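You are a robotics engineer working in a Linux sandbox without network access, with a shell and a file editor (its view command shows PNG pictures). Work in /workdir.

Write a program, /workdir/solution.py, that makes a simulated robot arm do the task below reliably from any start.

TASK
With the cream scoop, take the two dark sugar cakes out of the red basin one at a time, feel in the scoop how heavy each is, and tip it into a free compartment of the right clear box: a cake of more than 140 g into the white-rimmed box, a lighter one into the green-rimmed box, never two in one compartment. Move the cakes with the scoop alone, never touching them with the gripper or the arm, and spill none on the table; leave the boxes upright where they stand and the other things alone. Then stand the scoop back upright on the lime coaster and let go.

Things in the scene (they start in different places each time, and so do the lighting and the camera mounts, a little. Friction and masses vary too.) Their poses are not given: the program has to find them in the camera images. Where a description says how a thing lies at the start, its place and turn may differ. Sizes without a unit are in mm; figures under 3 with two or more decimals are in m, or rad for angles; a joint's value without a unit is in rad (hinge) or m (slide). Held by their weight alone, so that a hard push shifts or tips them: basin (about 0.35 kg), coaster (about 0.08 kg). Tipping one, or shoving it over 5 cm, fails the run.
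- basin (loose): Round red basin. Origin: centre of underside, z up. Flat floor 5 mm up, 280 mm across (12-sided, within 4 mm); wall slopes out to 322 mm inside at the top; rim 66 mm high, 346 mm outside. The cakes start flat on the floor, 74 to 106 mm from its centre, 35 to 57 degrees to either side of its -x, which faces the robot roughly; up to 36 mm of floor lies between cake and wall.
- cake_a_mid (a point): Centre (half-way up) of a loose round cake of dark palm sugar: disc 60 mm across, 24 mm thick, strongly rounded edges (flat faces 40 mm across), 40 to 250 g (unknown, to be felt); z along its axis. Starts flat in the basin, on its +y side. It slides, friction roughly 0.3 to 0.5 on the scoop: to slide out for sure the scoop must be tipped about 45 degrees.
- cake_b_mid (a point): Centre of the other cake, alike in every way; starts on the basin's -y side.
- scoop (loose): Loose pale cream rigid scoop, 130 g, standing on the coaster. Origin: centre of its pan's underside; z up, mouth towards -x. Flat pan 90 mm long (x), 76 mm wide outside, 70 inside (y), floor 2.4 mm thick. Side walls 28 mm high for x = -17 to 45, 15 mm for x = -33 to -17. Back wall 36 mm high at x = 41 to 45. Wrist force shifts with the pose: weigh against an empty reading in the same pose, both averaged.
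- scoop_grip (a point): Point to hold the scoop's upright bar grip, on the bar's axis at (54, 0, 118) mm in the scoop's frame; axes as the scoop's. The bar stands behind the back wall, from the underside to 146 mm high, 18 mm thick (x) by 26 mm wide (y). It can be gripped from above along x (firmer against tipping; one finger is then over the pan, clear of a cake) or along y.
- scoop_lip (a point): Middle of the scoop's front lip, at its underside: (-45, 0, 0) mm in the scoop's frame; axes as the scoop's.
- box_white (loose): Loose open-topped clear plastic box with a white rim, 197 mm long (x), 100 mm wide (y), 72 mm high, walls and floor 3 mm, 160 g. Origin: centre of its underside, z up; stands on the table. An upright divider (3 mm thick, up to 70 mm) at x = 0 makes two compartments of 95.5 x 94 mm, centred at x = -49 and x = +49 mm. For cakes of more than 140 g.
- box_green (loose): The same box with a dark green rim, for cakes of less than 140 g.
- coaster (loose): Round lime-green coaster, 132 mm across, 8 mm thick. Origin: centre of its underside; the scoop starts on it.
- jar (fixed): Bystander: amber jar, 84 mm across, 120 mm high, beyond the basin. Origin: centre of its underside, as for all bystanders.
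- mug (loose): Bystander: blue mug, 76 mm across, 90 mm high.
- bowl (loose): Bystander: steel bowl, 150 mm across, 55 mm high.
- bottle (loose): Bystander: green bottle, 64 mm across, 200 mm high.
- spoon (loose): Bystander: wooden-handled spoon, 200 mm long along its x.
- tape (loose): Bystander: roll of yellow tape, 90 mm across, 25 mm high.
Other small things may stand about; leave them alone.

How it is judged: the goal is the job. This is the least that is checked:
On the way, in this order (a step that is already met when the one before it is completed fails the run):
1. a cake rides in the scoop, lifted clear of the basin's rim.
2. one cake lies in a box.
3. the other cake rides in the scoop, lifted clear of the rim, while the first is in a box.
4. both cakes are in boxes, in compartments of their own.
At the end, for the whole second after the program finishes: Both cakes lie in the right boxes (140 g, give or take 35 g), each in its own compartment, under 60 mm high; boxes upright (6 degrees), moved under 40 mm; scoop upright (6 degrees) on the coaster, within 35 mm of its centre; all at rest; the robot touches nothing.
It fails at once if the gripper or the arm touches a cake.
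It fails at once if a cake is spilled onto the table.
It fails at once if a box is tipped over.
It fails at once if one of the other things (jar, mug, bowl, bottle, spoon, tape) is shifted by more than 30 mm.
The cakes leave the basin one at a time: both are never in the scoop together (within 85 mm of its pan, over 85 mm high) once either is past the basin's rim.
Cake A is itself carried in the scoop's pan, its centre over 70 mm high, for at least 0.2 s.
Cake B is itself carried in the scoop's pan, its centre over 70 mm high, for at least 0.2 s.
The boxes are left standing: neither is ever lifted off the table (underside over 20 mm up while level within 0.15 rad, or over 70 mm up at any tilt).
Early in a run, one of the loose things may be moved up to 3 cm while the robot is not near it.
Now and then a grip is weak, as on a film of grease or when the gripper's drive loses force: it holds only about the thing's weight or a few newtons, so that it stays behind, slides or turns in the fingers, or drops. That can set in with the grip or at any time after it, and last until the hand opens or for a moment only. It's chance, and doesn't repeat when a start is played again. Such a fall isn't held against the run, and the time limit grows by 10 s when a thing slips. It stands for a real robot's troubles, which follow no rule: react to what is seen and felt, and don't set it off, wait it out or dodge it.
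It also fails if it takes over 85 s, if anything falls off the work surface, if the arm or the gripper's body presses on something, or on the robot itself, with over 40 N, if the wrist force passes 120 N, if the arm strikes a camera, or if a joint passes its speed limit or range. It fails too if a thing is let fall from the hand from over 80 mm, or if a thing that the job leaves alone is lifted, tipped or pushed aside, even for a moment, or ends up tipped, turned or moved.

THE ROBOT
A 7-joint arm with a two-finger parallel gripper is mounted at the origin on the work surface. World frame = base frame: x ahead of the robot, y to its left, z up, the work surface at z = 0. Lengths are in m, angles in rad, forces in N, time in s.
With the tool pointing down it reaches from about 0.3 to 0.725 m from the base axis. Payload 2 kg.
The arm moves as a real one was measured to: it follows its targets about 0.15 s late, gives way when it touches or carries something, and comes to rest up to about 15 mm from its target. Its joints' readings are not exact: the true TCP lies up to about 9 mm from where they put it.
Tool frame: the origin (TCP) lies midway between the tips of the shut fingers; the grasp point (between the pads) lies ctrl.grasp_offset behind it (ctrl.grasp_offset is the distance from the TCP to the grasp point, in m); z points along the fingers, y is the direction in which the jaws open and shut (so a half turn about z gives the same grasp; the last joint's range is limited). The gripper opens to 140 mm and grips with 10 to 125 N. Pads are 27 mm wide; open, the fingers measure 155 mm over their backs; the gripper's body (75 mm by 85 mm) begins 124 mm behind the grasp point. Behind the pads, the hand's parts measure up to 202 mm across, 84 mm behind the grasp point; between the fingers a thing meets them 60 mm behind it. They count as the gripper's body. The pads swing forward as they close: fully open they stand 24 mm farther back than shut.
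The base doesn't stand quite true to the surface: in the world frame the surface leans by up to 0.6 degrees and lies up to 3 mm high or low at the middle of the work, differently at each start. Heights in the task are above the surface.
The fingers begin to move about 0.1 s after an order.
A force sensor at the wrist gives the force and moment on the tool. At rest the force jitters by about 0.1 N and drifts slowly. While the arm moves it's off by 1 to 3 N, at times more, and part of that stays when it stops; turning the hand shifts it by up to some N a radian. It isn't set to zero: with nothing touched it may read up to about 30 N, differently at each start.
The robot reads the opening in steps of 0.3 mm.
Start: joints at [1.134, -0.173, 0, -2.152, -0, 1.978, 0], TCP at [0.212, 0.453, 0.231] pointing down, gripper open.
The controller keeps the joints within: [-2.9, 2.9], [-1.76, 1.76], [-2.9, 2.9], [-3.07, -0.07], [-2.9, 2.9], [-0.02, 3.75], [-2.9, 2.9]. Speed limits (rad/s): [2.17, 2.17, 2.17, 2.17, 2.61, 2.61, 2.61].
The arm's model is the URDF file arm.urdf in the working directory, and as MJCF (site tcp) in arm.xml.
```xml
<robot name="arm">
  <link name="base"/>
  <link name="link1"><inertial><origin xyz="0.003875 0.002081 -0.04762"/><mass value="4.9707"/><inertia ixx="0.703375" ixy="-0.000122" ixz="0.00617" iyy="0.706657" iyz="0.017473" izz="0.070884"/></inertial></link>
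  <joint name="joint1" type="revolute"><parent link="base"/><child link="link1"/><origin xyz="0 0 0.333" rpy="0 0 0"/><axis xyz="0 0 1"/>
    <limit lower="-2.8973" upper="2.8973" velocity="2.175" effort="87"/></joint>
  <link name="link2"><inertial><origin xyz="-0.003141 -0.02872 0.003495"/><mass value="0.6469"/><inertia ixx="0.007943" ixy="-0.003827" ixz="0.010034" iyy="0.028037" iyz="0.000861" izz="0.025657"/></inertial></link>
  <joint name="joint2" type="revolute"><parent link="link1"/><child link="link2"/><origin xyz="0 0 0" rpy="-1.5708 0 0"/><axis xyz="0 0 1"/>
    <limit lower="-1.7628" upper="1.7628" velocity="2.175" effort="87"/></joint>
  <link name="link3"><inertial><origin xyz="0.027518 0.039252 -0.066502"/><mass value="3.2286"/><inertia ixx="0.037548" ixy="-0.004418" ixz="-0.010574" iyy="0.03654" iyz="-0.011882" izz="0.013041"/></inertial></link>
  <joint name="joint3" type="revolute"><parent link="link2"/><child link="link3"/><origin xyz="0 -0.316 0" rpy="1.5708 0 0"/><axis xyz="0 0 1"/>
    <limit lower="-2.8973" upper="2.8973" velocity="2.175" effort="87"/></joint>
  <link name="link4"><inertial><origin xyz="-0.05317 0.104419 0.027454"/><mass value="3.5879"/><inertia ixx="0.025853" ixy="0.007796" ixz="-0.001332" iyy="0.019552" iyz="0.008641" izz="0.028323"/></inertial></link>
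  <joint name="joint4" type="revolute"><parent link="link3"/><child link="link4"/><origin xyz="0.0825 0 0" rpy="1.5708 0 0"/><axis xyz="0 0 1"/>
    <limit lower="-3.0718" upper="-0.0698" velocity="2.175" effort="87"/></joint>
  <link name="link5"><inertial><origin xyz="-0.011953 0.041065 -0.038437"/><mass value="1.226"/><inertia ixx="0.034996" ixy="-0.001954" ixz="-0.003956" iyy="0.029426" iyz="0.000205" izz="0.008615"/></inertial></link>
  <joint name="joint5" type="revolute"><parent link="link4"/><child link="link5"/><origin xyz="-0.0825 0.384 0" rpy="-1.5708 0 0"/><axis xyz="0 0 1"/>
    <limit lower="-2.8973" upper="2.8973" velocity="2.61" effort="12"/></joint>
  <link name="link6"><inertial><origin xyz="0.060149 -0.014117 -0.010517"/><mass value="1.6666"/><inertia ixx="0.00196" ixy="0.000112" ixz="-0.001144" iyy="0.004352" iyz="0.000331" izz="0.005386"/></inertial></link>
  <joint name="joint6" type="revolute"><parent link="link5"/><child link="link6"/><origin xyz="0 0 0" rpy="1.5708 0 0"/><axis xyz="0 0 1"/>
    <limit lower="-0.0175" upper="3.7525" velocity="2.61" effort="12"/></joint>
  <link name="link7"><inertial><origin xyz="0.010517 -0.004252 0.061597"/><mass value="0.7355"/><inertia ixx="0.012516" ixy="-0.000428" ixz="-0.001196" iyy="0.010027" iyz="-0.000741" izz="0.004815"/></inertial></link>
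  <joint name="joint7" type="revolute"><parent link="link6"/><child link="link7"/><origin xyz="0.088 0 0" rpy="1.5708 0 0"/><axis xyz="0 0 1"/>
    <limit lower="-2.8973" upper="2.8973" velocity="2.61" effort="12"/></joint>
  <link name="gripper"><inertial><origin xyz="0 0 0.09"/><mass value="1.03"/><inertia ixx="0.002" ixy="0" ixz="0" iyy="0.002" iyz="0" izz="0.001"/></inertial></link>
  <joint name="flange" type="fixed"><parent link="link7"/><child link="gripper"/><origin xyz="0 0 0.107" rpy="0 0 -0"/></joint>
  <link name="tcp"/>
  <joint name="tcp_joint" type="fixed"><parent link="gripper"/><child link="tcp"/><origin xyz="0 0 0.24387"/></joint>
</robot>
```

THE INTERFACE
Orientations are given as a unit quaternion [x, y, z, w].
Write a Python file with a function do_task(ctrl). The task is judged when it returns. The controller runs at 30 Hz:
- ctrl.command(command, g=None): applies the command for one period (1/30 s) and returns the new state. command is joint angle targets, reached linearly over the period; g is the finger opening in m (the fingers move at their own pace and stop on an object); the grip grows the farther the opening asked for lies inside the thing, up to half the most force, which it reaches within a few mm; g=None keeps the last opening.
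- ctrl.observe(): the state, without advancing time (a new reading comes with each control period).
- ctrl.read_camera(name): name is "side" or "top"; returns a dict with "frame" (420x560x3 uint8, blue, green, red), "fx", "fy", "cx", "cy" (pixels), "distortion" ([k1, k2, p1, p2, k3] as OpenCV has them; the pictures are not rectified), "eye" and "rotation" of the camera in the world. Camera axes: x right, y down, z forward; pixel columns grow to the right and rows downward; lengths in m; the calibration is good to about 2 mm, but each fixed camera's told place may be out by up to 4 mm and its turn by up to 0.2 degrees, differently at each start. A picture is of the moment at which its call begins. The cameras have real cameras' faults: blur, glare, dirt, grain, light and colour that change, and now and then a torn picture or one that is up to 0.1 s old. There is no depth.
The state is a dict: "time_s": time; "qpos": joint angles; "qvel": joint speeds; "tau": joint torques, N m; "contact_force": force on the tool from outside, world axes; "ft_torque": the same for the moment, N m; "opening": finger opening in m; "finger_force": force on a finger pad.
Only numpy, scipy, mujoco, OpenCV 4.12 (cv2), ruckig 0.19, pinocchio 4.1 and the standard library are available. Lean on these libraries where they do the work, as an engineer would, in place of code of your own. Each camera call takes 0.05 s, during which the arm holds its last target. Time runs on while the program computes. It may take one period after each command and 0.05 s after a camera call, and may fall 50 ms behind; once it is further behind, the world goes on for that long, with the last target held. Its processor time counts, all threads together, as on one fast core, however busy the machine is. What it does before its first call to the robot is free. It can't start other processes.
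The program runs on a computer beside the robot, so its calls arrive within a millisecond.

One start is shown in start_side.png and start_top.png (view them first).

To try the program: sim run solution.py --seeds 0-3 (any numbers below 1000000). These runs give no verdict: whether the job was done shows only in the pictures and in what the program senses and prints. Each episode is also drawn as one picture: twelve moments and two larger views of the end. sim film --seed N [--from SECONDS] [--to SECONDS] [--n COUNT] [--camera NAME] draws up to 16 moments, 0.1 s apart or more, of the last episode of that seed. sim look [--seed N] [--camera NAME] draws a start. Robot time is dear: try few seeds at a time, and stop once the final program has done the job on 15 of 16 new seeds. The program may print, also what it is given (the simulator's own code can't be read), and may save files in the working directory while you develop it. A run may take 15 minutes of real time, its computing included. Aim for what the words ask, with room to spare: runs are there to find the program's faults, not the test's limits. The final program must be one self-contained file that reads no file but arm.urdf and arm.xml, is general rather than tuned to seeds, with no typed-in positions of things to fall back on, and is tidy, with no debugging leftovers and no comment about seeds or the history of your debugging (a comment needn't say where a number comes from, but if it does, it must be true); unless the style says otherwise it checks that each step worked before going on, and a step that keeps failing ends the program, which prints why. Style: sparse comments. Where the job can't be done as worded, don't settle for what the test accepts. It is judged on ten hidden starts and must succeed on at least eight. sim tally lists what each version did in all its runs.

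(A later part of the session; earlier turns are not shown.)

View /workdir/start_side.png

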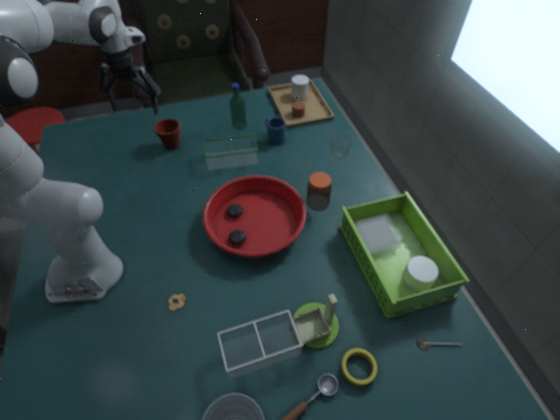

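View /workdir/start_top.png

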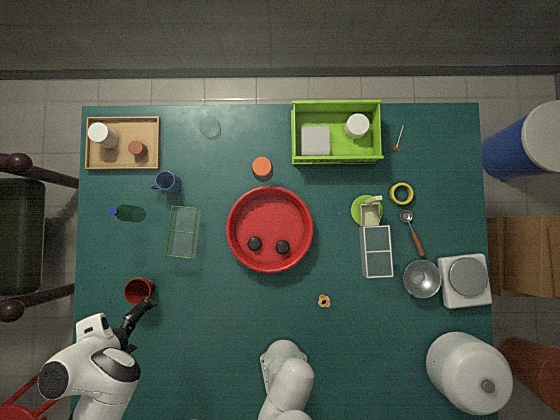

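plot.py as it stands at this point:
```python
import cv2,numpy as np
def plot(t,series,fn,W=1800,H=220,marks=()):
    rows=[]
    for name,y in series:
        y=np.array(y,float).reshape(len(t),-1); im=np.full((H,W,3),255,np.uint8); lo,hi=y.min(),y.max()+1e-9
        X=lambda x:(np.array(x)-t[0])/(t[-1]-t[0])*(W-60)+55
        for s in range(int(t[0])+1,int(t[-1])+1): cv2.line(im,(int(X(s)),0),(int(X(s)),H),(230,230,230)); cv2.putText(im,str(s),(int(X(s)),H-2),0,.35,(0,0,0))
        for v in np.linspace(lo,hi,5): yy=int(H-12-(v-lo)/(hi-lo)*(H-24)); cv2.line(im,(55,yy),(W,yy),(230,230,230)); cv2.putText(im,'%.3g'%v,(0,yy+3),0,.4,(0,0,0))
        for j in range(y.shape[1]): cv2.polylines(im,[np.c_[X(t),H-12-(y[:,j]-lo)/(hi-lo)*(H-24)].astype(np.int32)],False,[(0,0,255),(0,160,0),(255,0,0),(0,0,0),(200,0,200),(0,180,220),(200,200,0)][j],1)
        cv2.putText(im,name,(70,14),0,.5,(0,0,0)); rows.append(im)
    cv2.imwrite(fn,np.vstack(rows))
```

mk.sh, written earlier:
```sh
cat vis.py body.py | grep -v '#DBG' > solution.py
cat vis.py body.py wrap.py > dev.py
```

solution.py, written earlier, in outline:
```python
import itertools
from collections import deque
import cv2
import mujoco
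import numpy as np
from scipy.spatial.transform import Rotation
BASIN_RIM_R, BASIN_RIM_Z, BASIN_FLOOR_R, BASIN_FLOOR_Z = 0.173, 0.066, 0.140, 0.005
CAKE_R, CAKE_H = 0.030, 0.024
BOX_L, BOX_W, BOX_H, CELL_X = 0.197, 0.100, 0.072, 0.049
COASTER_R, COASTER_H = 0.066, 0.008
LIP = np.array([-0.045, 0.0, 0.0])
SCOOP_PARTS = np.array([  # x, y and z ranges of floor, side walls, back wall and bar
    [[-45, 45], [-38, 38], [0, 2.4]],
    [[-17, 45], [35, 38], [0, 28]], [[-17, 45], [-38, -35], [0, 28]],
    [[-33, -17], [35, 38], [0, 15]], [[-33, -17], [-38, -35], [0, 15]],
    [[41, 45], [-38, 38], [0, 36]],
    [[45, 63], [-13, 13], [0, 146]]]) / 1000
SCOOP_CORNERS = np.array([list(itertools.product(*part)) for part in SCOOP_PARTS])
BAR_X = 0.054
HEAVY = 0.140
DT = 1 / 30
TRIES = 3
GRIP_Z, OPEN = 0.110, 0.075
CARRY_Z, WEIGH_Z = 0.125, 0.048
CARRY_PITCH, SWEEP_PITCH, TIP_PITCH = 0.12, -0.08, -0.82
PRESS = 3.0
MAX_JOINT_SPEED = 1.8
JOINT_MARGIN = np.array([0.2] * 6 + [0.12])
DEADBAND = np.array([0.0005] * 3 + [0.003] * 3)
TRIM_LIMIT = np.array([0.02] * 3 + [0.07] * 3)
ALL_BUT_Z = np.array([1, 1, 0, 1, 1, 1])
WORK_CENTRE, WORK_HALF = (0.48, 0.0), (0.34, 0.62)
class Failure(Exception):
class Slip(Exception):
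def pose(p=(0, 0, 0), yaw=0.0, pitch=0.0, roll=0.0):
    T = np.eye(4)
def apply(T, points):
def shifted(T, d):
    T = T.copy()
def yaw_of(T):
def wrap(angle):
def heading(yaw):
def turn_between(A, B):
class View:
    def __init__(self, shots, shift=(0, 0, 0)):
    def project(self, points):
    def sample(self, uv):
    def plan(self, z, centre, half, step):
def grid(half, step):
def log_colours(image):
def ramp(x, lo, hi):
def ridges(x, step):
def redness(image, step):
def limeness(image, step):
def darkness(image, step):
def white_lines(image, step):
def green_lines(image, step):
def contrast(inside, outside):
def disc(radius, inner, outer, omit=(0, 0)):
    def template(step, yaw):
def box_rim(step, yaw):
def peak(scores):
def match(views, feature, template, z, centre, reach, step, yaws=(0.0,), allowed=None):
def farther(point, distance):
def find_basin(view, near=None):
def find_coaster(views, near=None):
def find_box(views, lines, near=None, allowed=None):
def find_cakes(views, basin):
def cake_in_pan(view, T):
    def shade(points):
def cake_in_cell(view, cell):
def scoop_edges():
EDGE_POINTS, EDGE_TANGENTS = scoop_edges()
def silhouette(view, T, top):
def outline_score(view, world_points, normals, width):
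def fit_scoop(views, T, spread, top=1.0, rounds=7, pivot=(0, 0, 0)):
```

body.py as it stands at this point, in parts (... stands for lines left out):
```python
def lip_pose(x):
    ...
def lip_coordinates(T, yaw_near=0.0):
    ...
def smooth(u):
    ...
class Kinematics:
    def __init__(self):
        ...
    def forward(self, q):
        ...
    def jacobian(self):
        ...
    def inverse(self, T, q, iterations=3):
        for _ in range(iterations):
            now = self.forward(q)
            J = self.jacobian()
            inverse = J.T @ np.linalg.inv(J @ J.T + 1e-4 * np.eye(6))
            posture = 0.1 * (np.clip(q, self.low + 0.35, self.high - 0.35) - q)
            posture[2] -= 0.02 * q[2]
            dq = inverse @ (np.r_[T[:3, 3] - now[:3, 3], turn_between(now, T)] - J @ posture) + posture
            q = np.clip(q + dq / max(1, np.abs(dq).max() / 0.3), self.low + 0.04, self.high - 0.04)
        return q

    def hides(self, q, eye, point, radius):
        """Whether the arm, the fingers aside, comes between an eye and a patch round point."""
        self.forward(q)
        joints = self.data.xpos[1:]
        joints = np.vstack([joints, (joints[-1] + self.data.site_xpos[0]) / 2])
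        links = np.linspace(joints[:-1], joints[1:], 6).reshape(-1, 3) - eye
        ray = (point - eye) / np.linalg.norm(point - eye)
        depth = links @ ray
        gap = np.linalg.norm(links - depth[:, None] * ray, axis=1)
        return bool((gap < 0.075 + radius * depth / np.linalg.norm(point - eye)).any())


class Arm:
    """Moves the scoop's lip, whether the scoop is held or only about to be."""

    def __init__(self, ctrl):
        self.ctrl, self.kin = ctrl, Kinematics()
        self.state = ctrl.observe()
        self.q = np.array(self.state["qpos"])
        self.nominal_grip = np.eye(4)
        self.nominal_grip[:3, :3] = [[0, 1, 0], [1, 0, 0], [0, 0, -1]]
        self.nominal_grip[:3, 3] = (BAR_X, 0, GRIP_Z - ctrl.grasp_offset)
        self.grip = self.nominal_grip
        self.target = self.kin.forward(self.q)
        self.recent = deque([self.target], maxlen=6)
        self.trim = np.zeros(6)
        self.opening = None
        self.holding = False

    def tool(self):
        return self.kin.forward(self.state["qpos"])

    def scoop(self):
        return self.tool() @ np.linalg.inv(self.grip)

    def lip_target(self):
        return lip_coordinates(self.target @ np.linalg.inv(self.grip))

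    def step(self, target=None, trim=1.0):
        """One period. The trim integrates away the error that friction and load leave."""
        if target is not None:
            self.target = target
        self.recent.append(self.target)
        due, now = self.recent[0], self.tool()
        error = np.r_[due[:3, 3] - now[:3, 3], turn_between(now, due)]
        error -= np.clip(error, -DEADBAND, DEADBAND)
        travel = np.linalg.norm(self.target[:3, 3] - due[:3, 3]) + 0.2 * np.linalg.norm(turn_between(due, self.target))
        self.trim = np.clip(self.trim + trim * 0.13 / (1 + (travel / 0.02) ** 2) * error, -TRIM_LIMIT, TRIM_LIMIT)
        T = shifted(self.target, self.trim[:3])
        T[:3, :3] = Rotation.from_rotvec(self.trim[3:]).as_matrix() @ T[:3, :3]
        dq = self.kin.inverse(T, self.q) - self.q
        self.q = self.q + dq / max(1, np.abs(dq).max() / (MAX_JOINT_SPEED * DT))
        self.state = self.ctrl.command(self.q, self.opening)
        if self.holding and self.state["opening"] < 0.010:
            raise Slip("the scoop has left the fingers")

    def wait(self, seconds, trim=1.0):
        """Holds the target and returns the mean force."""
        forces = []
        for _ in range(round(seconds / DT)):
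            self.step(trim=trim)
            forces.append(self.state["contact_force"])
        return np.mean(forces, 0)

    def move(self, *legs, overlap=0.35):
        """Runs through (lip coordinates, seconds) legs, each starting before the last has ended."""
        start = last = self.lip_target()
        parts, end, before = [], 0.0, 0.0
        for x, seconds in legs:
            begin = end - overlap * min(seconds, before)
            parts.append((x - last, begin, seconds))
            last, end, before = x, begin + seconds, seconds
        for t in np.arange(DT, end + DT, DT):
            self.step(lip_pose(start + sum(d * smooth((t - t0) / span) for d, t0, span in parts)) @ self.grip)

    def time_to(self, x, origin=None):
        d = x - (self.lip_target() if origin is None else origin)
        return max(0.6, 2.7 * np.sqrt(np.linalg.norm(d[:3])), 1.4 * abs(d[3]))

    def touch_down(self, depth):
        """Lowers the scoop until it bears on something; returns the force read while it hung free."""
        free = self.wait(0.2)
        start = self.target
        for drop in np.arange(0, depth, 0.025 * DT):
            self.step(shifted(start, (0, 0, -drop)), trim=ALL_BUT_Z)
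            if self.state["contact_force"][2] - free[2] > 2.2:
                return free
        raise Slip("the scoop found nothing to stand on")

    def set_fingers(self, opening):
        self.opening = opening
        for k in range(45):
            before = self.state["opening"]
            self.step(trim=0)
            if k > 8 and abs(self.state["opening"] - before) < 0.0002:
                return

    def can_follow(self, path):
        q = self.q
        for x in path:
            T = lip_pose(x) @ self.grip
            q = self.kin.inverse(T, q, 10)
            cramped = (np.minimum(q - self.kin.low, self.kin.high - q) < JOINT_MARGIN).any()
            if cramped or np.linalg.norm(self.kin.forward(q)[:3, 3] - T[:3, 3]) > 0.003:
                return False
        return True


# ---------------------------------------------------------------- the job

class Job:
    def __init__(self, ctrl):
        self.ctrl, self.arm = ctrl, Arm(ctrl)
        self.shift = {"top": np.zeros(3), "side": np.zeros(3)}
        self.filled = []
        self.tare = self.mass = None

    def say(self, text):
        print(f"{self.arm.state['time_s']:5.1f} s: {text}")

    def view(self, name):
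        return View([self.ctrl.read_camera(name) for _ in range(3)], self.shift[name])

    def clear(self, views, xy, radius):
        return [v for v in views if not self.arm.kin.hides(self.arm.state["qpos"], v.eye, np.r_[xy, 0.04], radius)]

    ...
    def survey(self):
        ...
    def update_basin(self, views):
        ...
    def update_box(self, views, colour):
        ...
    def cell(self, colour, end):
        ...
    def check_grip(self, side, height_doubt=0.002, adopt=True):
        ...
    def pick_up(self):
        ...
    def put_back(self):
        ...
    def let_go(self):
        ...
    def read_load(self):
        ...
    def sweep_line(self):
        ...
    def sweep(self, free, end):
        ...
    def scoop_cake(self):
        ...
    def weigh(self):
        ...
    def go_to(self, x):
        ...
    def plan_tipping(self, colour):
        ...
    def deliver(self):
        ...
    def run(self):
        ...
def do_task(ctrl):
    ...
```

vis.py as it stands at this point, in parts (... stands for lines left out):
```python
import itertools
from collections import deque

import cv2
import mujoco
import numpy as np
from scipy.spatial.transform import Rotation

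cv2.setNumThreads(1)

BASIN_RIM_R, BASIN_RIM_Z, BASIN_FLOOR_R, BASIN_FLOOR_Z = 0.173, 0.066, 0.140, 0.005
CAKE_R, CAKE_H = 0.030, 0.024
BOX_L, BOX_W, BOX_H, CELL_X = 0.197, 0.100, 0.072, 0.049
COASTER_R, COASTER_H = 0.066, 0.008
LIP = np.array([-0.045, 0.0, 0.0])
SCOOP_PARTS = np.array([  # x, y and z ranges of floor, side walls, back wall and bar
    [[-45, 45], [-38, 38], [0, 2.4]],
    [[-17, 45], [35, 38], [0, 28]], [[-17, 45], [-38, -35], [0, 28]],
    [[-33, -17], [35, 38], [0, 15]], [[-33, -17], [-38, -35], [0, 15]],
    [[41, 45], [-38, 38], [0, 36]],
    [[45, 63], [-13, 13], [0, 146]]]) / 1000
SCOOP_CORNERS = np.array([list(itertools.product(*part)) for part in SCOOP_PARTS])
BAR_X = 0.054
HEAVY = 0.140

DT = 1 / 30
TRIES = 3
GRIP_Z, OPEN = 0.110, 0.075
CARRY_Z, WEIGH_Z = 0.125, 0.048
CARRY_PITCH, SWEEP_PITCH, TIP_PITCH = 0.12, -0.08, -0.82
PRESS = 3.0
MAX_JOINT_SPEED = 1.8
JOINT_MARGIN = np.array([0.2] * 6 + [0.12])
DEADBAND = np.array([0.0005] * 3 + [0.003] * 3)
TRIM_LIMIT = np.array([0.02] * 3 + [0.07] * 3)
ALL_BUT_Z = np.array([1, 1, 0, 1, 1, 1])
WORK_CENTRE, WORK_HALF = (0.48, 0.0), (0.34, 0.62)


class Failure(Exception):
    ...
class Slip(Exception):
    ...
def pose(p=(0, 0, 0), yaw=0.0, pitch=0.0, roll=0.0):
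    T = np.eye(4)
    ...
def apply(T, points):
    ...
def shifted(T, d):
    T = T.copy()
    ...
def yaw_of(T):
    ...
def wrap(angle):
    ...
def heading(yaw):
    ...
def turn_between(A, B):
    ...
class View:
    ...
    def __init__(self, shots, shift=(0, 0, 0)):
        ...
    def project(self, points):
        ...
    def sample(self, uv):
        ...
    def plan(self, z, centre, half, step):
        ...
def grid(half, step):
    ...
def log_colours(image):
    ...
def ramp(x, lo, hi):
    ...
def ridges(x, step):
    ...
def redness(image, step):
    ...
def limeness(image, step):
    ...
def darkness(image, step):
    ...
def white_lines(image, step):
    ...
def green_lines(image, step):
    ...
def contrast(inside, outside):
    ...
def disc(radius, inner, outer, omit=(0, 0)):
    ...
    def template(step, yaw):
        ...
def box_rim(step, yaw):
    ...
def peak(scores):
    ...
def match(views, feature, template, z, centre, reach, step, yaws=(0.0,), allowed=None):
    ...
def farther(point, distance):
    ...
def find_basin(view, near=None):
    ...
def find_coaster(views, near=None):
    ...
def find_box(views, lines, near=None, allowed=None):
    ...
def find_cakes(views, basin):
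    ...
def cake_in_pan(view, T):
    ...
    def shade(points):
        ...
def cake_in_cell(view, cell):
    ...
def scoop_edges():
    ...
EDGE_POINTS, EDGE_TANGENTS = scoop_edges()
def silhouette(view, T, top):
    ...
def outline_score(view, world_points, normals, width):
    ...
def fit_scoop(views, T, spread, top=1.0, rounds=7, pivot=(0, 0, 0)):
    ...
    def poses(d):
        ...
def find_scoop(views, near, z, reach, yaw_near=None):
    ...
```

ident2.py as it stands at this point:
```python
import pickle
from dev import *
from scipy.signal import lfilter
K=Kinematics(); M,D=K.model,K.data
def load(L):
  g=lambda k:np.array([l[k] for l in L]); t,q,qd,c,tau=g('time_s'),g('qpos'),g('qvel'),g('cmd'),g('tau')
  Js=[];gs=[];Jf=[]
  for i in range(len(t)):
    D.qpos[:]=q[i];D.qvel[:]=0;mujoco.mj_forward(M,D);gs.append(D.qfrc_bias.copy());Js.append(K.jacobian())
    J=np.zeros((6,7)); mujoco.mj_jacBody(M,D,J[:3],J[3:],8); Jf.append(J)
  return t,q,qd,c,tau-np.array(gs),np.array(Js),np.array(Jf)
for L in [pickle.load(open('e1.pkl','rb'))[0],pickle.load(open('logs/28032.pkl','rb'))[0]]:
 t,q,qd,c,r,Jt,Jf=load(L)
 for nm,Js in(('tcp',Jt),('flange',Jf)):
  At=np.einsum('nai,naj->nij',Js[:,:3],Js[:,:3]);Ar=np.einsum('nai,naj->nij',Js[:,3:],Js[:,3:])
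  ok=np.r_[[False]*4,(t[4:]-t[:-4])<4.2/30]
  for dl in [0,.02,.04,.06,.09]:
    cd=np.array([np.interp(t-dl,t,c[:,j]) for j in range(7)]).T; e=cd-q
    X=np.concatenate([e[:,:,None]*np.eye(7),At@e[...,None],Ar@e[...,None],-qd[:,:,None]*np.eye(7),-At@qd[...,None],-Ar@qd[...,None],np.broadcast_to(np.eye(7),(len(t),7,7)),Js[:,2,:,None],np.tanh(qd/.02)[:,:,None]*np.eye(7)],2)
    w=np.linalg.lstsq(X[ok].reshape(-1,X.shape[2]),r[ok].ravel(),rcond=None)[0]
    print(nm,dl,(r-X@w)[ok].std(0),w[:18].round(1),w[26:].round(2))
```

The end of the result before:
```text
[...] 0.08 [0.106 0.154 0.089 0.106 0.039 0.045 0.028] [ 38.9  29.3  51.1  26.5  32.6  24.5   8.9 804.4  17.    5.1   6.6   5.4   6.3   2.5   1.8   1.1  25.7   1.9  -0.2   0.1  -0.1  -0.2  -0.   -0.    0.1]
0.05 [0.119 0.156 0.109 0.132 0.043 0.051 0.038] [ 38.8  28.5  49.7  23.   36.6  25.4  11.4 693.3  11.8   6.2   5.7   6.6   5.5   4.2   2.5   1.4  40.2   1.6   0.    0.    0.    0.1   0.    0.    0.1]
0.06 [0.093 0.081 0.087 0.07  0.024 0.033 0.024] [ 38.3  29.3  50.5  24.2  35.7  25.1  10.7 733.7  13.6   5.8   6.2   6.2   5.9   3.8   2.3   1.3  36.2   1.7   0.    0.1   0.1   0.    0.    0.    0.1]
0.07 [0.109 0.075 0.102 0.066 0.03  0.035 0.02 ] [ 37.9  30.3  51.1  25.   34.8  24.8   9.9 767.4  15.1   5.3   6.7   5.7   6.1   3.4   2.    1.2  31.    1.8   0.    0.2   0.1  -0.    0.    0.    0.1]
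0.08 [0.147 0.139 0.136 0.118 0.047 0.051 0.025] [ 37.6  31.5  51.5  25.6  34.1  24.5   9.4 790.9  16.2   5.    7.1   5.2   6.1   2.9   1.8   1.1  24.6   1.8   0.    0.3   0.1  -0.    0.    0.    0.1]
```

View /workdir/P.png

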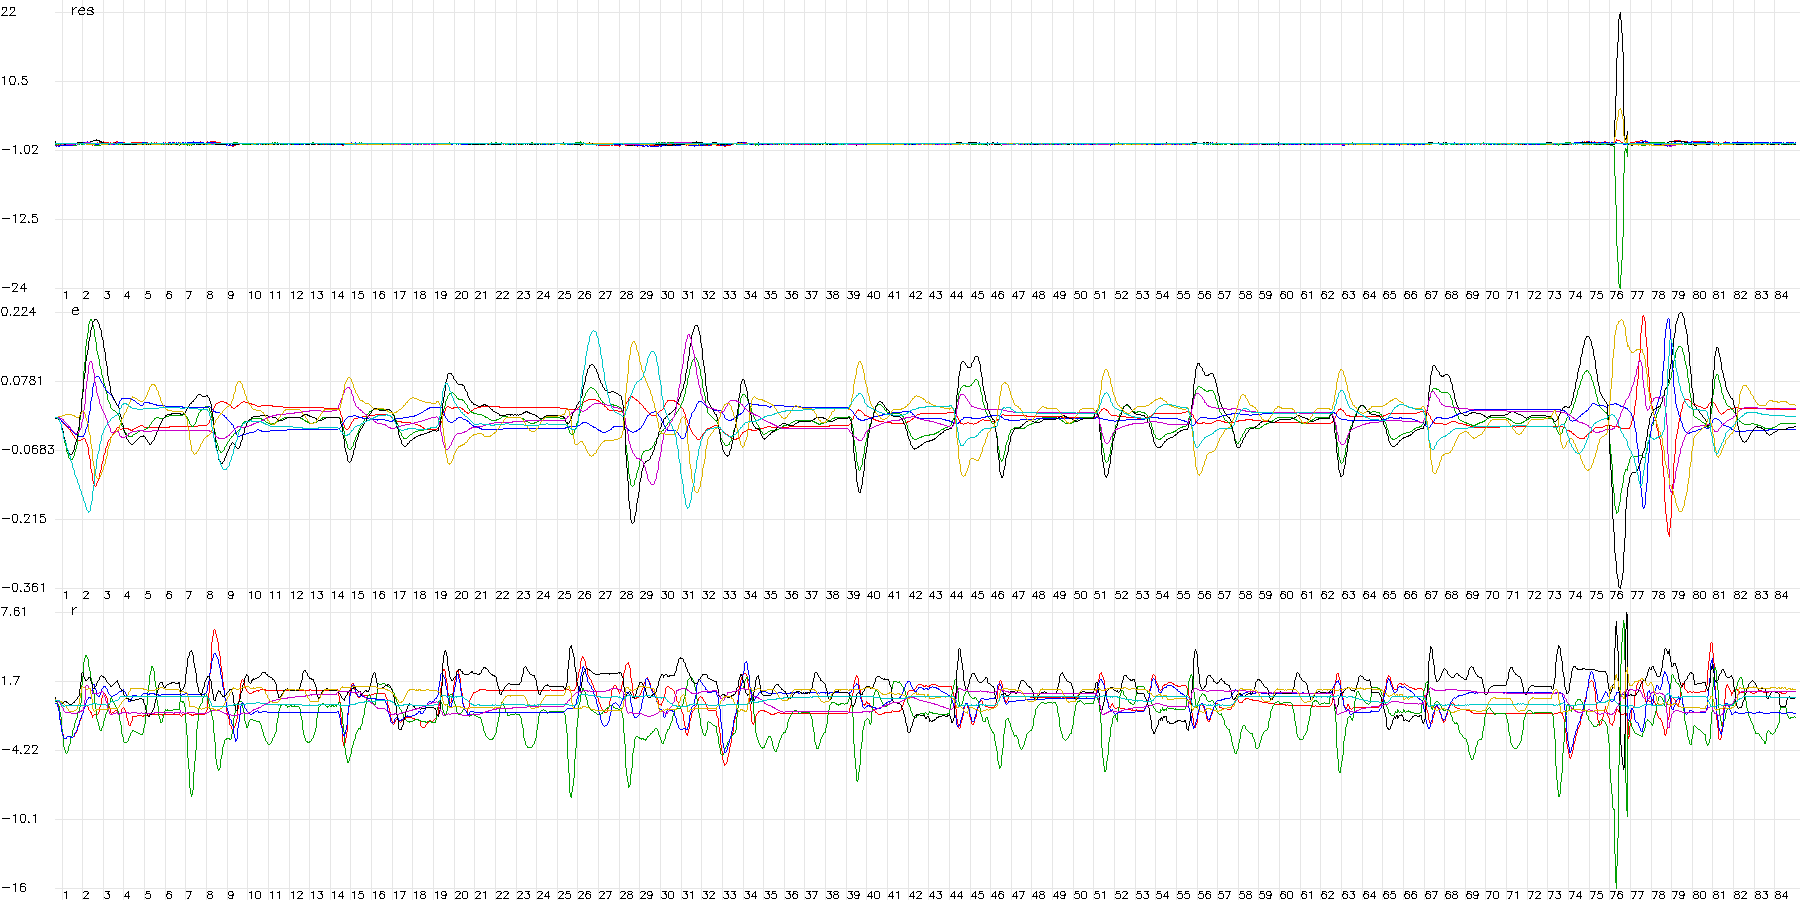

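```bash
cd /workdir; python - <<'E'
s=open('body.py').read()
a=s.index('class Arm:'); b=s.index('# ---------------------------------------------------------------- the job')
s=s[:a]+'''class Arm:
    """Moves the scoop's lip, whether the scoop is held or only about to be."""

    def __init__(self, ctrl):
        self.ctrl, self.kin = ctrl, Kinematics()
        self.state = ctrl.observe()
        self.nominal_grip = np.eye(4)
        self.nominal_grip[:3, :3] = [[0, 1, 0], [1, 0, 0], [0, 0, -1]]
        self.nominal_grip[:3, 3] = (BAR_X, 0, GRIP_Z - ctrl.grasp_offset)
        self.grip = self.nominal_grip
        self.sent = np.array(self.state["qpos"])
        self.joints = deque([self.sent] * 3, maxlen=3)
        self.target = self.kin.forward(self.sent)
        self.recent = deque([self.target] * 5, maxlen=5)
        self.trim = np.zeros(6)
        self.opening = None
        self.holding = False

    def tool(self):
        return self.kin.forward(self.state["qpos"])

    def scoop(self):
        return self.tool() @ np.linalg.inv(self.grip)

    def lip_target(self):
        return lip_coordinates(self.target @ np.linalg.inv(self.grip))

    def step(self, target=None, trim=1.0):
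        """One period. The trim integrates away the error that the feed-forward leaves."""
        if target is None:
            self.joints.append(self.joints[-1])
        else:
            self.target = target
            self.joints.append(self.kin.inverse(target, self.joints[-1]))
        due, now = self.recent[1], self.tool()
        self.recent.append(self.target)
        error = np.r_[due[:3, 3] - now[:3, 3], turn_between(now, due)]
        error -= np.clip(error, -DEADBAND, DEADBAND)
        travel = np.linalg.norm(self.target[:3, 3] - due[:3, 3]) + 0.2 * np.linalg.norm(turn_between(due, self.target))
        self.trim = np.clip(self.trim + trim * 0.1 / (1 + (travel / 0.015) ** 2) * error, -TRIM_LIMIT, TRIM_LIMIT)
        before, q, after = self.joints
        change = self.kin.servo_target(q, (after - before) / (2 * DT), (after - 2 * q + before) / DT ** 2,
                                       self.trim) - self.sent
        self.sent = self.sent + change / max(1, np.abs(change).max() / (2.0 * DT))
        self.state = self.ctrl.command(self.sent, self.opening)
        if self.holding and self.state["opening"] < 0.010:
            raise Slip("the scoop has left the fingers")

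    def wait(self, seconds, trim=1.0):
        """Holds the target and returns the mean force."""
        forces = []
        for _ in range(round(seconds / DT)):
            self.step(trim=trim)
            forces.append(self.state["contact_force"])
        return np.mean(forces, 0)

    def move(self, *legs, overlap=0.35):
        """Runs through (lip coordinates, seconds) legs, each starting before the last has ended."""
        start = last = self.lip_target()
        parts, end, before = [], 0.0, 0.0
        for x, seconds in legs:
            begin = end - overlap * min(seconds, before)
            parts.append((x - last, begin, seconds))
            last, end, before = x, begin + seconds, seconds
        path = lambda t: lip_pose(start + sum(d * smooth((t - t0) / span) for d, t0, span in parts)) @ self.grip
        times = np.linspace(0, end, 25)
        joints = list(itertools.accumulate(times[1:], lambda q, t: self.kin.inverse(path(t), q), initial=self.joints[-1]))
        haste = np.abs(np.diff(joints, axis=0)).max(1) / times[1] / MAX_JOINT_SPEED
        slowing = gaussian_filter1d(maximum_filter1d(np.maximum(haste, 1), 5), 1.5)
        clock = PchipInterpolator(np.r_[0, np.cumsum(slowing * times[1])], times)
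        for t in np.arange(DT, clock.x[-1] + DT, DT):
            self.step(path(clock(min(t, clock.x[-1]))))
        self.wait(0.1)

    def time_to(self, x, origin=None):
        d = x - (self.lip_target() if origin is None else origin)
        return max(0.6, 2.7 * np.sqrt(np.linalg.norm(d[:3])), 1.4 * abs(d[3]))

    def touch_down(self, depth):
        """Lowers the scoop until it bears on something; returns the force read while it hung free."""
        free = self.wait(0.2)
        start = self.target
        for t in np.arange(DT, depth / 0.025, DT):
            self.step(shifted(start, (0, 0, -0.025 * (np.hypot(t, 0.15) - 0.15))), trim=ALL_BUT_Z)
            if self.state["contact_force"][2] - free[2] > 2.2:
                return free
        raise Slip("the scoop found nothing to stand on")

    def set_fingers(self, opening):
        self.opening = opening
        for k in range(45):
            before = self.state["opening"]
            self.step(trim=0)
            if k > 8 and abs(self.state["opening"] - before) < 0.0002:
                return

    def can_follow(self, path):
        q = self.joints[-1]
        for x in path:
            T = lip_pose(x) @ self.grip
            q = self.kin.inverse(T, q, 10)
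            cramped = (np.minimum(q - self.kin.low, self.kin.high - q) < JOINT_MARGIN).any()
            if cramped or np.linalg.norm(self.kin.forward(q)[:3, 3] - T[:3, 3]) > 0.003:
                return False
        return True


'''+s[b:]
s=s.replace('''    def hides(self''','''    def servo_target(self, q, speed, acceleration, trim):
        """The target with which the arm's impedance servo gives this motion, offset by trim at the tool."""
        model, data = self.model, self.data
        data.qpos[:], data.qvel[:] = q, 0
        mujoco.mj_forward(model, data)
        inertia, J = np.zeros(7), np.zeros((6, 7))
        mujoco.mj_mulM(model, data, inertia, acceleration)
        mujoco.mj_jacBody(model, data, J[:3], J[3:], model.body("gripper").id)
        stiffness = np.diag(JOINT_STIFFNESS) + J.T * FLANGE_STIFFNESS @ J
        damping = np.diag(JOINT_DAMPING) + J.T * FLANGE_DAMPING @ J
        torque = inertia + damping @ speed + JOINT_FRICTION * np.tanh(speed / 0.015)
        J = self.jacobian()
        target = q + np.linalg.solve(stiffness, torque) + J.T @ np.linalg.solve(J @ J.T + 1e-3 * np.eye(6), trim)
        return np.clip(target, self.low + 0.01, self.high - 0.01)

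    def hides(self''')
s=s.replace('''posture = 0.1 * (np.clip(q, self.low + 0.35, self.high - 0.35) - q)
            posture[2] -= 0.02 * q[2]
''','''posture = np.zeros(7)
            posture[2] = -0.3 * q[2]
''')
open('body.py','w').write(s)
s=open('vis.py').read()
s=s.replace("MAX_JOINT_SPEED = 1.8\n","""MAX_JOINT_SPEED = 1.2
# The arm's servo, fitted to its recorded torques.
JOINT_STIFFNESS = np.array([40, 30, 50, 25, 35, 25, 10])
JOINT_DAMPING = np.array([6.3, 6.5, 6.5, 6.0, 3.3, 2.2, 1.2])
JOINT_FRICTION = np.array([1.0, 0.9, 0.8, 1.1, 0.85, 0.7, 0.33])
FLANGE_STIFFNESS = np.array([750] * 3 + [15] * 3)
FLANGE_DAMPING = np.array([35] * 3 + [2] * 3)
""")
s=s.replace("from scipy.spatial","from scipy.interpolate import PchipInterpolator\nfrom scipy.ndimage import gaussian_filter1d, maximum_filter1d\nfrom scipy.spatial")
open('vis.py','w').write(s)
E
sh mk.sh
cat > lsim.py <<'E'
import solution as S
from solution import *
import re
def cake_mesh(nr):
    V=[]
    for s in(-1,1):
        for a in np.linspace(0,np.pi/2,nr):
            r=.02+.01*np.sin(a); z=s*(.002+.01*np.cos(a))
            V+=[(r*np.cos(b),r*np.sin(b),z) for b in np.arange(24)*np.pi/12]
    return ' '.join('%.5f'%x for v in V for x in v)
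class Sim:
    grasp_offset=.0188
    def __init__(s,x0,basin,cake,m,mu_s=.4,mu_b=.35,mu_t=.37,nr=5,box=None,rot=0.):
        G=np.eye(4); G[:3,:3]=[[0,1,0],[1,0,0],[0,0,-1]]; G[:3,3]=(BAR_X,0,GRIP_Z-.0188); Gi=np.linalg.inv(G)
        xml=open('arm.xml').read()
        fr=iter([1.1,1.0,.85,1.3,.95,.76,.37]); xml=re.sub(r'armature=',lambda _:f'frictionloss="{next(fr)}" solimpfriction=".99 .99 .001" solreffriction=".004 1" damping=".15" armature=',xml)
        qq=Rotation.from_matrix(Gi[:3,:3]).as_quat()[[3,0,1,2]]; f=lambda v:' '.join(map(str,v))
        sc=''.join(f'<geom type="box" pos="{f(p.mean(1))}" size="{f(np.diff(p)[:,0]/2)}" density="1200" friction="{mu_s}" priority="2"/>' for p in SCOOP_PARTS)
        xml=xml.replace('<site name="tcp" pos="0 0 0.24387"/>',f'<site name="tcp" pos="0 0 0.24387"/><body name="scoop" pos="{f(Gi[:3,3]+[0,0,.24387])}" quat="{f(qq)}">{sc}</body>')
        w=''
        for k in range(12):
            a=k*np.pi/6+rot; R=Rotation.from_euler('ZY',[a,.33]); w+=f'<geom type="box" size=".002 .046 .033" pos="{.151*np.cos(a)} {.151*np.sin(a)} .0345" quat="{f(R.as_quat()[[3,0,1,2]])}" mass=".015" friction="{mu_b}"/>'
        extra=f'<geom type="plane" size="2 2 .1" friction="{mu_t}" priority="1"/><body name="basin" pos="{basin[0]} {basin[1]} 0"><freejoint/><geom type="cylinder" size=".142 .0025" pos="0 0 .0025" mass=".17" friction="{mu_b}"/>{w}</body><body name="cake" pos="{cake[0]} {cake[1]} .0171"><freejoint/><geom type="mesh" mesh="c" mass="{m}" friction=".1"/></body>'
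        if box is not None:
            B=[((0,0,.0015),(.0985,.05,.0015)),((0,0,.035),(.0015,.05,.035))]+[((e*.097,0,.036),(.0015,.05,.036)) for e in(-1,1)]+[((0,e*.0485,.036),(.0985,.0015,.036)) for e in(-1,1)]
            extra+=f'<body name="box" pos="{box[0]} {box[1]} 0"><freejoint/>'+''.join(f'<geom type="box" pos="{f(p)}" size="{f(z)}" mass=".027" friction=".35"/>' for p,z in B)+'</body>'
        xml=xml.replace('</worldbody>',extra+'</worldbody>').replace('<worldbody>',f'<option timestep="{1/600}" cone="elliptic" impratio="5" integrator="implicitfast"/><default><geom solref=".005 1" solimp=".95 .99 .001"/></default><asset><mesh name="c" vertex="{cake_mesh(nr)}"/></asset><worldbody>')
        s.m=mujoco.MjModel.from_xml_string(xml); s.d=mujoco.MjData(s.m); s.k=Kinematics()
        q=s.k.inverse(lip_pose(x0)@G,np.array([0,.2,0,-2.1,0,2.3,-1.5]),60); s.d.qpos[:7]=q; mujoco.mj_forward(s.m,s.d)
        s.buf=deque([q]*39); s.last=q; s.F=np.zeros(3); s.log=[]; s.rng=np.random.default_rng(0)
    def scoop(s):
        T=np.eye(4); b=s.d.body('scoop'); T[:3,:3]=b.xmat.reshape(3,3); T[:3,3]=b.xpos; return T
    def cake(s):
        return apply(np.linalg.inv(s.scoop()),s.d.body('cake').xpos)-LIP
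    def observe(s): return dict(time_s=s.d.time,qpos=s.d.qpos[:7].copy(),qvel=s.d.qvel[:7].copy(),contact_force=s.F+s.rng.normal(0,.25,3),opening=.017,finger_force=60)
    def command(s,q,g=None):
        k=s.k; J=np.zeros((6,7)); k.data.qpos[:]=s.d.qpos[:7]
        for i in range(20):
            s.buf.append(s.last+(q-s.last)*(i+1)/20); c=s.buf.popleft()
            k.data.qpos[:]=s.d.qpos[:7]; k.data.qvel[:]=s.d.qvel[:7]; mujoco.mj_forward(k.model,k.data); mujoco.mj_jacBody(k.model,k.data,J[:3],J[3:],8)
            e=c-s.d.qpos[:7]; v=s.d.qvel[:7]
            s.d.qfrc_applied[:7]=k.data.qfrc_bias+JOINT_STIFFNESS*e+J.T@(FLANGE_STIFFNESS*(J@e))-np.array([5.9,6.3,6,6,3.2,2.1,1.2])*v-J.T@(FLANGE_DAMPING*(J@v))
            mujoco.mj_step(s.m,s.d)
        mujoco.mj_rnePostConstraint(s.m,s.d); s.F=s.d.body('scoop').cfrc_ext[3:].copy(); s.last=np.array(q)
        s.log.append((s.d.time,*lip_coordinates(s.scoop()),*s.cake(),*s.F,abs(s.d.qvel[:7]).max(),abs(q-s.d.qpos[:7]).max()))
        return s.observe()
E
cat > st.py <<'E'
from lsim import *
from multiprocessing import Pool
def trial(P,seed,ret=False):
    r=np.random.default_rng(seed); b=np.array([r.uniform(.5,.6),r.uniform(-.05,.06)]); a=r.choice([-1,1])*r.uniform(.4,1.0); ah=-heading(a); rc=r.uniform(.074,.106)
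    c=b+rc*ah; m=r.choice([.04,.1,.18,.25]); lat=r.normal(0,P.get('lat',.003)); side=np.array([-ah[1],ah[0]])
    st=np.r_[c-(.03+P.get('gap',.02))*ah+lat*side,.005,a,P.get('pitch',-.08)]
    s=Sim(st+[0,0,.04,0,0],b,c,m,r.uniform(.3,.5),r.uniform(.3,.5),r.uniform(.33,.45),nr=r.choice([3,4,6]),rot=r.uniform(0,.5)); arm=Arm(s)
    arm.move((st+[0,0,.012,0,0],.8)); free=arm.touch_down(.04)
    press=P.get('press',4)
    for _ in range(12):
        arm.trim[2]+=.00012*np.clip(arm.state['contact_force'][2]-free[2]-press,-4,4); arm.step(trim=ALL_BUT_Z)
    x0=arm.lip_target(); dist=P.get('end',.135)+r.normal(0,.002)-(x0[:2]-b)@ah; T=1.875*dist/P['v']
    for t in np.arange(DT,T+.2,DT):
        x=x0.copy(); x[:2]+=ah*dist*smooth(t/T); arm.step(lip_pose(x)@arm.grip,trim=0)
    up=np.r_[x[:2]-.004*ah,.048,a,.12]; arm.move((up,.9)); arm.wait(.3)
    ck=s.cake(); sh=np.linalg.norm(s.d.body('basin').xpos[:2]-b)
    if ret: return s,st
    return m,ck[0],ck[1],ck[2],sh,max(l[-2] for l in s.log),max(l[-1] for l in s.log),lat
def run(P,n=40):
    with Pool(4) as p: R=np.array(p.starmap(trial,[(P,i) for i in range(n)]))
    on=(R[:,3]>.01)&(R[:,1]>.003); flat=on&(R[:,3]<.0155)
    print(P,'on',on.sum(),'flat',flat.sum(),'depth',(np.percentile(R[on,1],[0,20,50,100])*1000).round(0),'shift',(np.percentile(R[:,4],[50,90,100])*1000).round(0),'qd',R[:,5].max().round(2),'lead',R[:,6].max().round(2),flush=True); return R
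if __name__=='__main__':
    for v in(.08,.2,.3,.4,.5): run(dict(v=v))
    from plot import plot
    s,st=trial(dict(v=.35),1,True); L=np.array(s.log); ah=-heading(st[3])
    plot(L[:,0],[('along',(L[:,1:3]-st[:2])@ah),('lat',(L[:,1:3]-st[:2])@[-ah[1],ah[0]]),('z',L[:,3]),('pitch',L[:,5]),('cake',L[:,6:9]),('F',L[:,9:12])],'P.png',W=1200,H=170)
E
time python st.py
```

View /workdir/P.png

```text
{'v': 0.08} on 30 flat 30 depth [ 9. 15. 18. 24.] shift [ 5. 48. 52.] qd 0.8 lead 0.2
{'v': 0.2} on 33 flat 33 depth [ 4. 13. 17. 24.] shift [ 7. 22. 48.] qd 0.8 lead 0.2
{'v': 0.3} on 34 flat 34 depth [ 4. 14. 17. 24.] shift [ 5. 22. 32.] qd 1.04 lead 0.24
{'v': 0.4} on 35 flat 35 depth [ 5. 13. 17. 24.] shift [ 6. 26. 45.] qd 1.37 lead 0.31
{'v': 0.5} on 34 flat 34 depth [ 6. 12. 17. 24.] shift [ 6. 25. 27.] qd 1.6 lead 0.38

real	0m34.136s
user	1m34.919s
sys	0m1.255s
```

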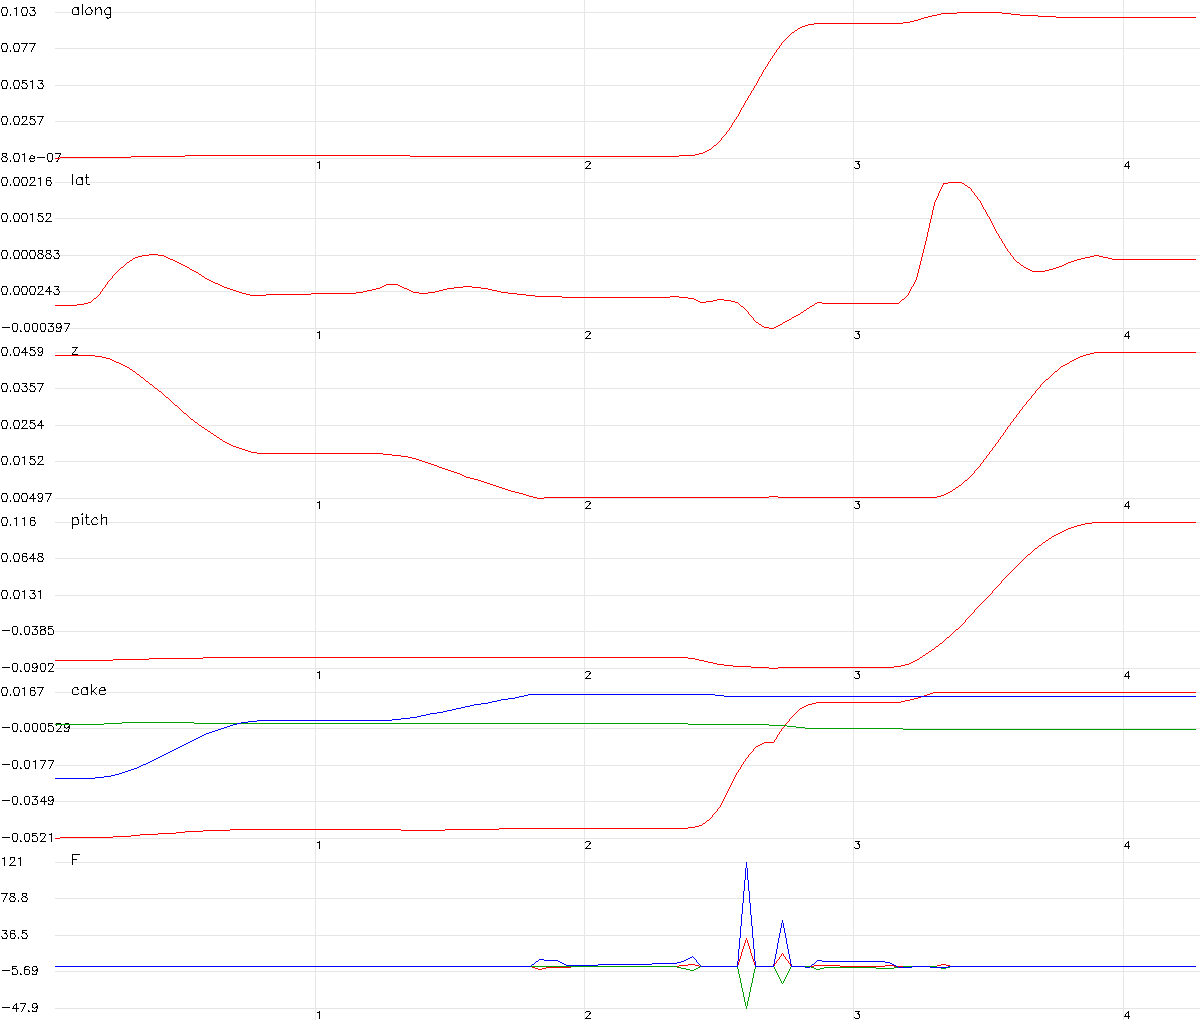

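```bash
cd /workdir; cat > ident4.py <<'E'
exec(open('ident2.py').read().split('for L in')[0])
L=pickle.load(open('logs/28032.pkl','rb'))[0]
t,q,qd,c,r,Jt,Js=load(L)
cd=np.array([np.interp(t-.065,t,c[:,j]) for j in range(7)]).T
for i in np.where((t>75.7)&(t<76.8))[0]:
    J=Js[i]; Kk=np.diag(JOINT_STIFFNESS)+J.T*FLANGE_STIFFNESS@J; Dd=np.diag([5.9,6.3,6,6,3.2,2.1,1.2])+J.T*FLANGE_DAMPING@J
    e=np.linalg.solve(Kk,r[i]+Dd@qd[i]); print(round(t[i],2),(c[i]-q[i])[[1,3,5]],(cd[i]-q[i])[[1,3,5]],e[[1,3,5]],qd[i][[1,3,5]],(c[i]-c[i-1])[[1,3,5]]*30)
E
python ident4.py; python -c "
from st import *
np.set_printoptions(precision=3,suppress=True)
R=run(dict(v=.3))
for i,x in enumerate(R):
    r=np.random.default_rng(i); [r.uniform(),r.uniform(),r.choice([-1,1]),r.uniform()]; rc=r.uniform(.074,.106); r.choice([1,2,3,4]); r.normal()
    if x[4]>.012: print(i,x,round(rc,3),np.array([r.uniform(.3,.5),r.uniform(.3,.5),r.uniform(.33,.45),r.choice([3,4,6])]))
"
```

```text
75.78 [ 0.011  0.033 -0.035] [ 0.012  0.035 -0.036] [ 0.014  0.039 -0.037] [-0.002  0.001 -0.002] [-0.089 -0.149  0.08 ]
75.81 [ 0.006  0.026 -0.03 ] [ 0.011  0.034 -0.035] [ 0.014  0.039 -0.037] [-0.001 -0.    -0.002] [-0.129 -0.217  0.127]
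75.84 [-0.001  0.014 -0.023] [ 0.01   0.033 -0.034] [ 0.011  0.035 -0.034] [-0.002  0.004  0.003] [-0.216 -0.366  0.222]
75.88 [-0.012 -0.005 -0.012] [ 0.006  0.025 -0.03 ] [ 0.007  0.027 -0.03 ] [-0.003 -0.003 -0.002] [-0.329 -0.555  0.344]
75.91 [-0.027 -0.03   0.004] [-0.001  0.013 -0.022] [ 0.     0.015 -0.023] [ 0.004 -0.003 -0.   ] [-0.452 -0.761  0.48 ]
75.94 [-0.046 -0.062  0.025] [-0.013 -0.006 -0.011] [-0.011 -0.004 -0.011] [-0.001 -0.001  0.002] [-0.575 -0.965  0.619]
75.97 [-0.069 -0.101  0.05 ] [-0.028 -0.031  0.006] [-0.026 -0.029  0.005] [ 0.    -0.003  0.   ] [-0.692 -1.157  0.756]
76.01 [-0.095 -0.144  0.08 ] [-0.047 -0.063  0.026] [-0.045 -0.061  0.025] [-0.02  -0.048 -0.001] [-0.799 -1.331  0.887]
76.04 [-0.124 -0.19   0.113] [-0.069 -0.099  0.051] [-0.067 -0.097  0.05 ] [-0.082 -0.158  0.052] [-0.89  -1.477  1.006]
76.08 [-0.152 -0.236  0.146] [-0.091 -0.136  0.077] [-0.09  -0.133  0.076] [-0.163 -0.314  0.199] [-0.963 -1.591  1.111]
76.11 [-0.178 -0.278  0.176] [-0.114 -0.172  0.101] [-0.112 -0.169  0.101] [-0.262 -0.487  0.372] [-1.014 -1.67   1.193]
76.14 [-0.203 -0.316  0.203] [-0.136 -0.206  0.123] [-0.134 -0.203  0.122] [-0.368 -0.661  0.528] [-1.045 -1.716  1.249]
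76.18 [-0.224 -0.349  0.225] [-0.155 -0.237  0.143] [-0.154 -0.234  0.142] [-0.48  -0.832  0.671] [-1.058 -1.731  1.283]
76.21 [-0.241 -0.376  0.244] [-0.172 -0.263  0.16 ] [-0.171 -0.26   0.159] [-0.591 -0.995  0.789] [-1.054 -1.721  1.297]
76.24 [-0.254 -0.396  0.259] [-0.186 -0.286  0.175] [-0.185 -0.274  0.173] [-0.688 -1.127  0.878] [-1.036 -1.688  1.292]
76.28 [-0.263 -0.412  0.27 ] [-0.197 -0.304  0.187] [-0.198 -0.275  0.189] [-0.782 -1.204  0.99 ] [-1.007 -1.641  1.275]
76.31 [-0.268 -0.425  0.278] [-0.204 -0.319  0.195] [-0.205 -0.276  0.199] [-0.87  -1.229  1.087] [-0.978 -1.593  1.254]
76.34 [-0.27  -0.435  0.282] [-0.207 -0.333  0.201] [-0.209 -0.275  0.204] [-0.956 -1.231  1.139] [-0.95  -1.549  1.235]
76.38 [-0.267 -0.444  0.284] [-0.207 -0.345  0.204] [-0.208 -0.275  0.207] [-1.025 -1.239  1.161] [-0.918 -1.505  1.211]
76.41 [-0.262 -0.451  0.285] [-0.203 -0.355  0.207] [-0.205 -0.274  0.209] [-1.084 -1.26   1.158] [-0.882 -1.458  1.182]
76.44 [-0.253 -0.456  0.285] [-0.197 -0.363  0.209] [-0.198 -0.274  0.211] [-1.128 -1.295  1.146] [-0.842 -1.407  1.15 ]
76.47 [-0.242 -0.457  0.284] [-0.189 -0.367  0.211] [-0.19  -0.274  0.213] [-1.143 -1.346  1.128] [-0.797 -1.353  1.115]
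76.51 [-0.229 -0.454  0.283] [-0.179 -0.368  0.212] [-0.18  -0.274  0.214] [-1.141 -1.412  1.108] [-0.749 -1.296  1.078]
76.54 [-0.215 -0.447  0.282] [-0.168 -0.365  0.213] [-0.169 -0.274  0.214] [-1.109 -1.489  1.09 ] [-0.698 -1.236  1.039]
76.58 [-0.201 -0.435  0.279] [-0.157 -0.357  0.213] [-0.157 -0.274  0.213] [-1.059 -1.576  1.079] [-0.644 -1.171  0.995]
76.61 [-0.186 -0.418  0.275] [-0.146 -0.344  0.212] [-0.146 -0.273  0.212] [-0.99  -1.664  1.07 ] [-0.592 -1.107  0.954]
76.64 [-0.173 -0.396  0.27 ] [-0.136 -0.326  0.209] [-0.135 -0.272  0.209] [-0.905 -1.751  1.066] [-0.546 -1.045  0.917]
76.68 [-0.162 -0.369  0.264] [-0.127 -0.303  0.206] [-0.126 -0.272  0.205] [-0.809 -1.843  1.061] [-0.506 -0.986  0.886]
76.71 [-0.152 -0.337  0.258] [-0.12  -0.275  0.201] [-0.119 -0.272  0.2  ] [-0.702 -1.926  1.059] [-0.475 -0.925  0.856]
76.74 [-0.146 -0.302  0.25 ] [-0.115 -0.244  0.194] [-0.112 -0.241  0.189] [-0.595 -1.916  1.09 ] [-0.462 -0.878  0.848]
76.78 [-0.143 -0.268  0.239] [-0.113 -0.213  0.185] [-0.11  -0.21   0.181] [-0.499 -1.804  1.177] [-0.458 -0.831  0.84 ]
{'v': 0.3} on 34 flat 34 depth [ 4. 14. 17. 24.] shift [ 5. 22. 32.] qd 1.04 lead 0.24
9 [ 0.18  -0.018  0.001 -0.015  0.032  0.718  0.175 -0.001] 0.097 [0.472 0.484 0.333 6.   ]
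10 [ 0.25  -0.014 -0.006 -0.016  0.023  0.966  0.224  0.   ] 0.09 [0.438 0.468 0.381 4.   ]
14 [0.18  0.001 0.007 0.014 0.016 0.641 0.164 0.004] 0.095 [0.452 0.443 0.386 6.   ]
17 [ 0.18   0.001 -0.002  0.014  0.022  0.908  0.217  0.   ] 0.081 [0.422 0.447 0.332 4.   ]
28 [ 0.25  -0.017  0.001 -0.015  0.025  1.045  0.244  0.003] 0.076 [0.475 0.49  0.394 6.   ]
33 [ 0.25  -0.017  0.002 -0.015  0.027  0.856  0.202  0.003] 0.093 [0.451 0.409 0.354 6.   ]
36 [0.25  0.004 0.001 0.014 0.015 0.779 0.183 0.   ] 0.096 [0.407 0.475 0.36  3.   ]
38 [0.18  0.01  0.    0.014 0.013 0.716 0.175 0.003] 0.104 [0.467 0.399 0.383 6.   ]
```

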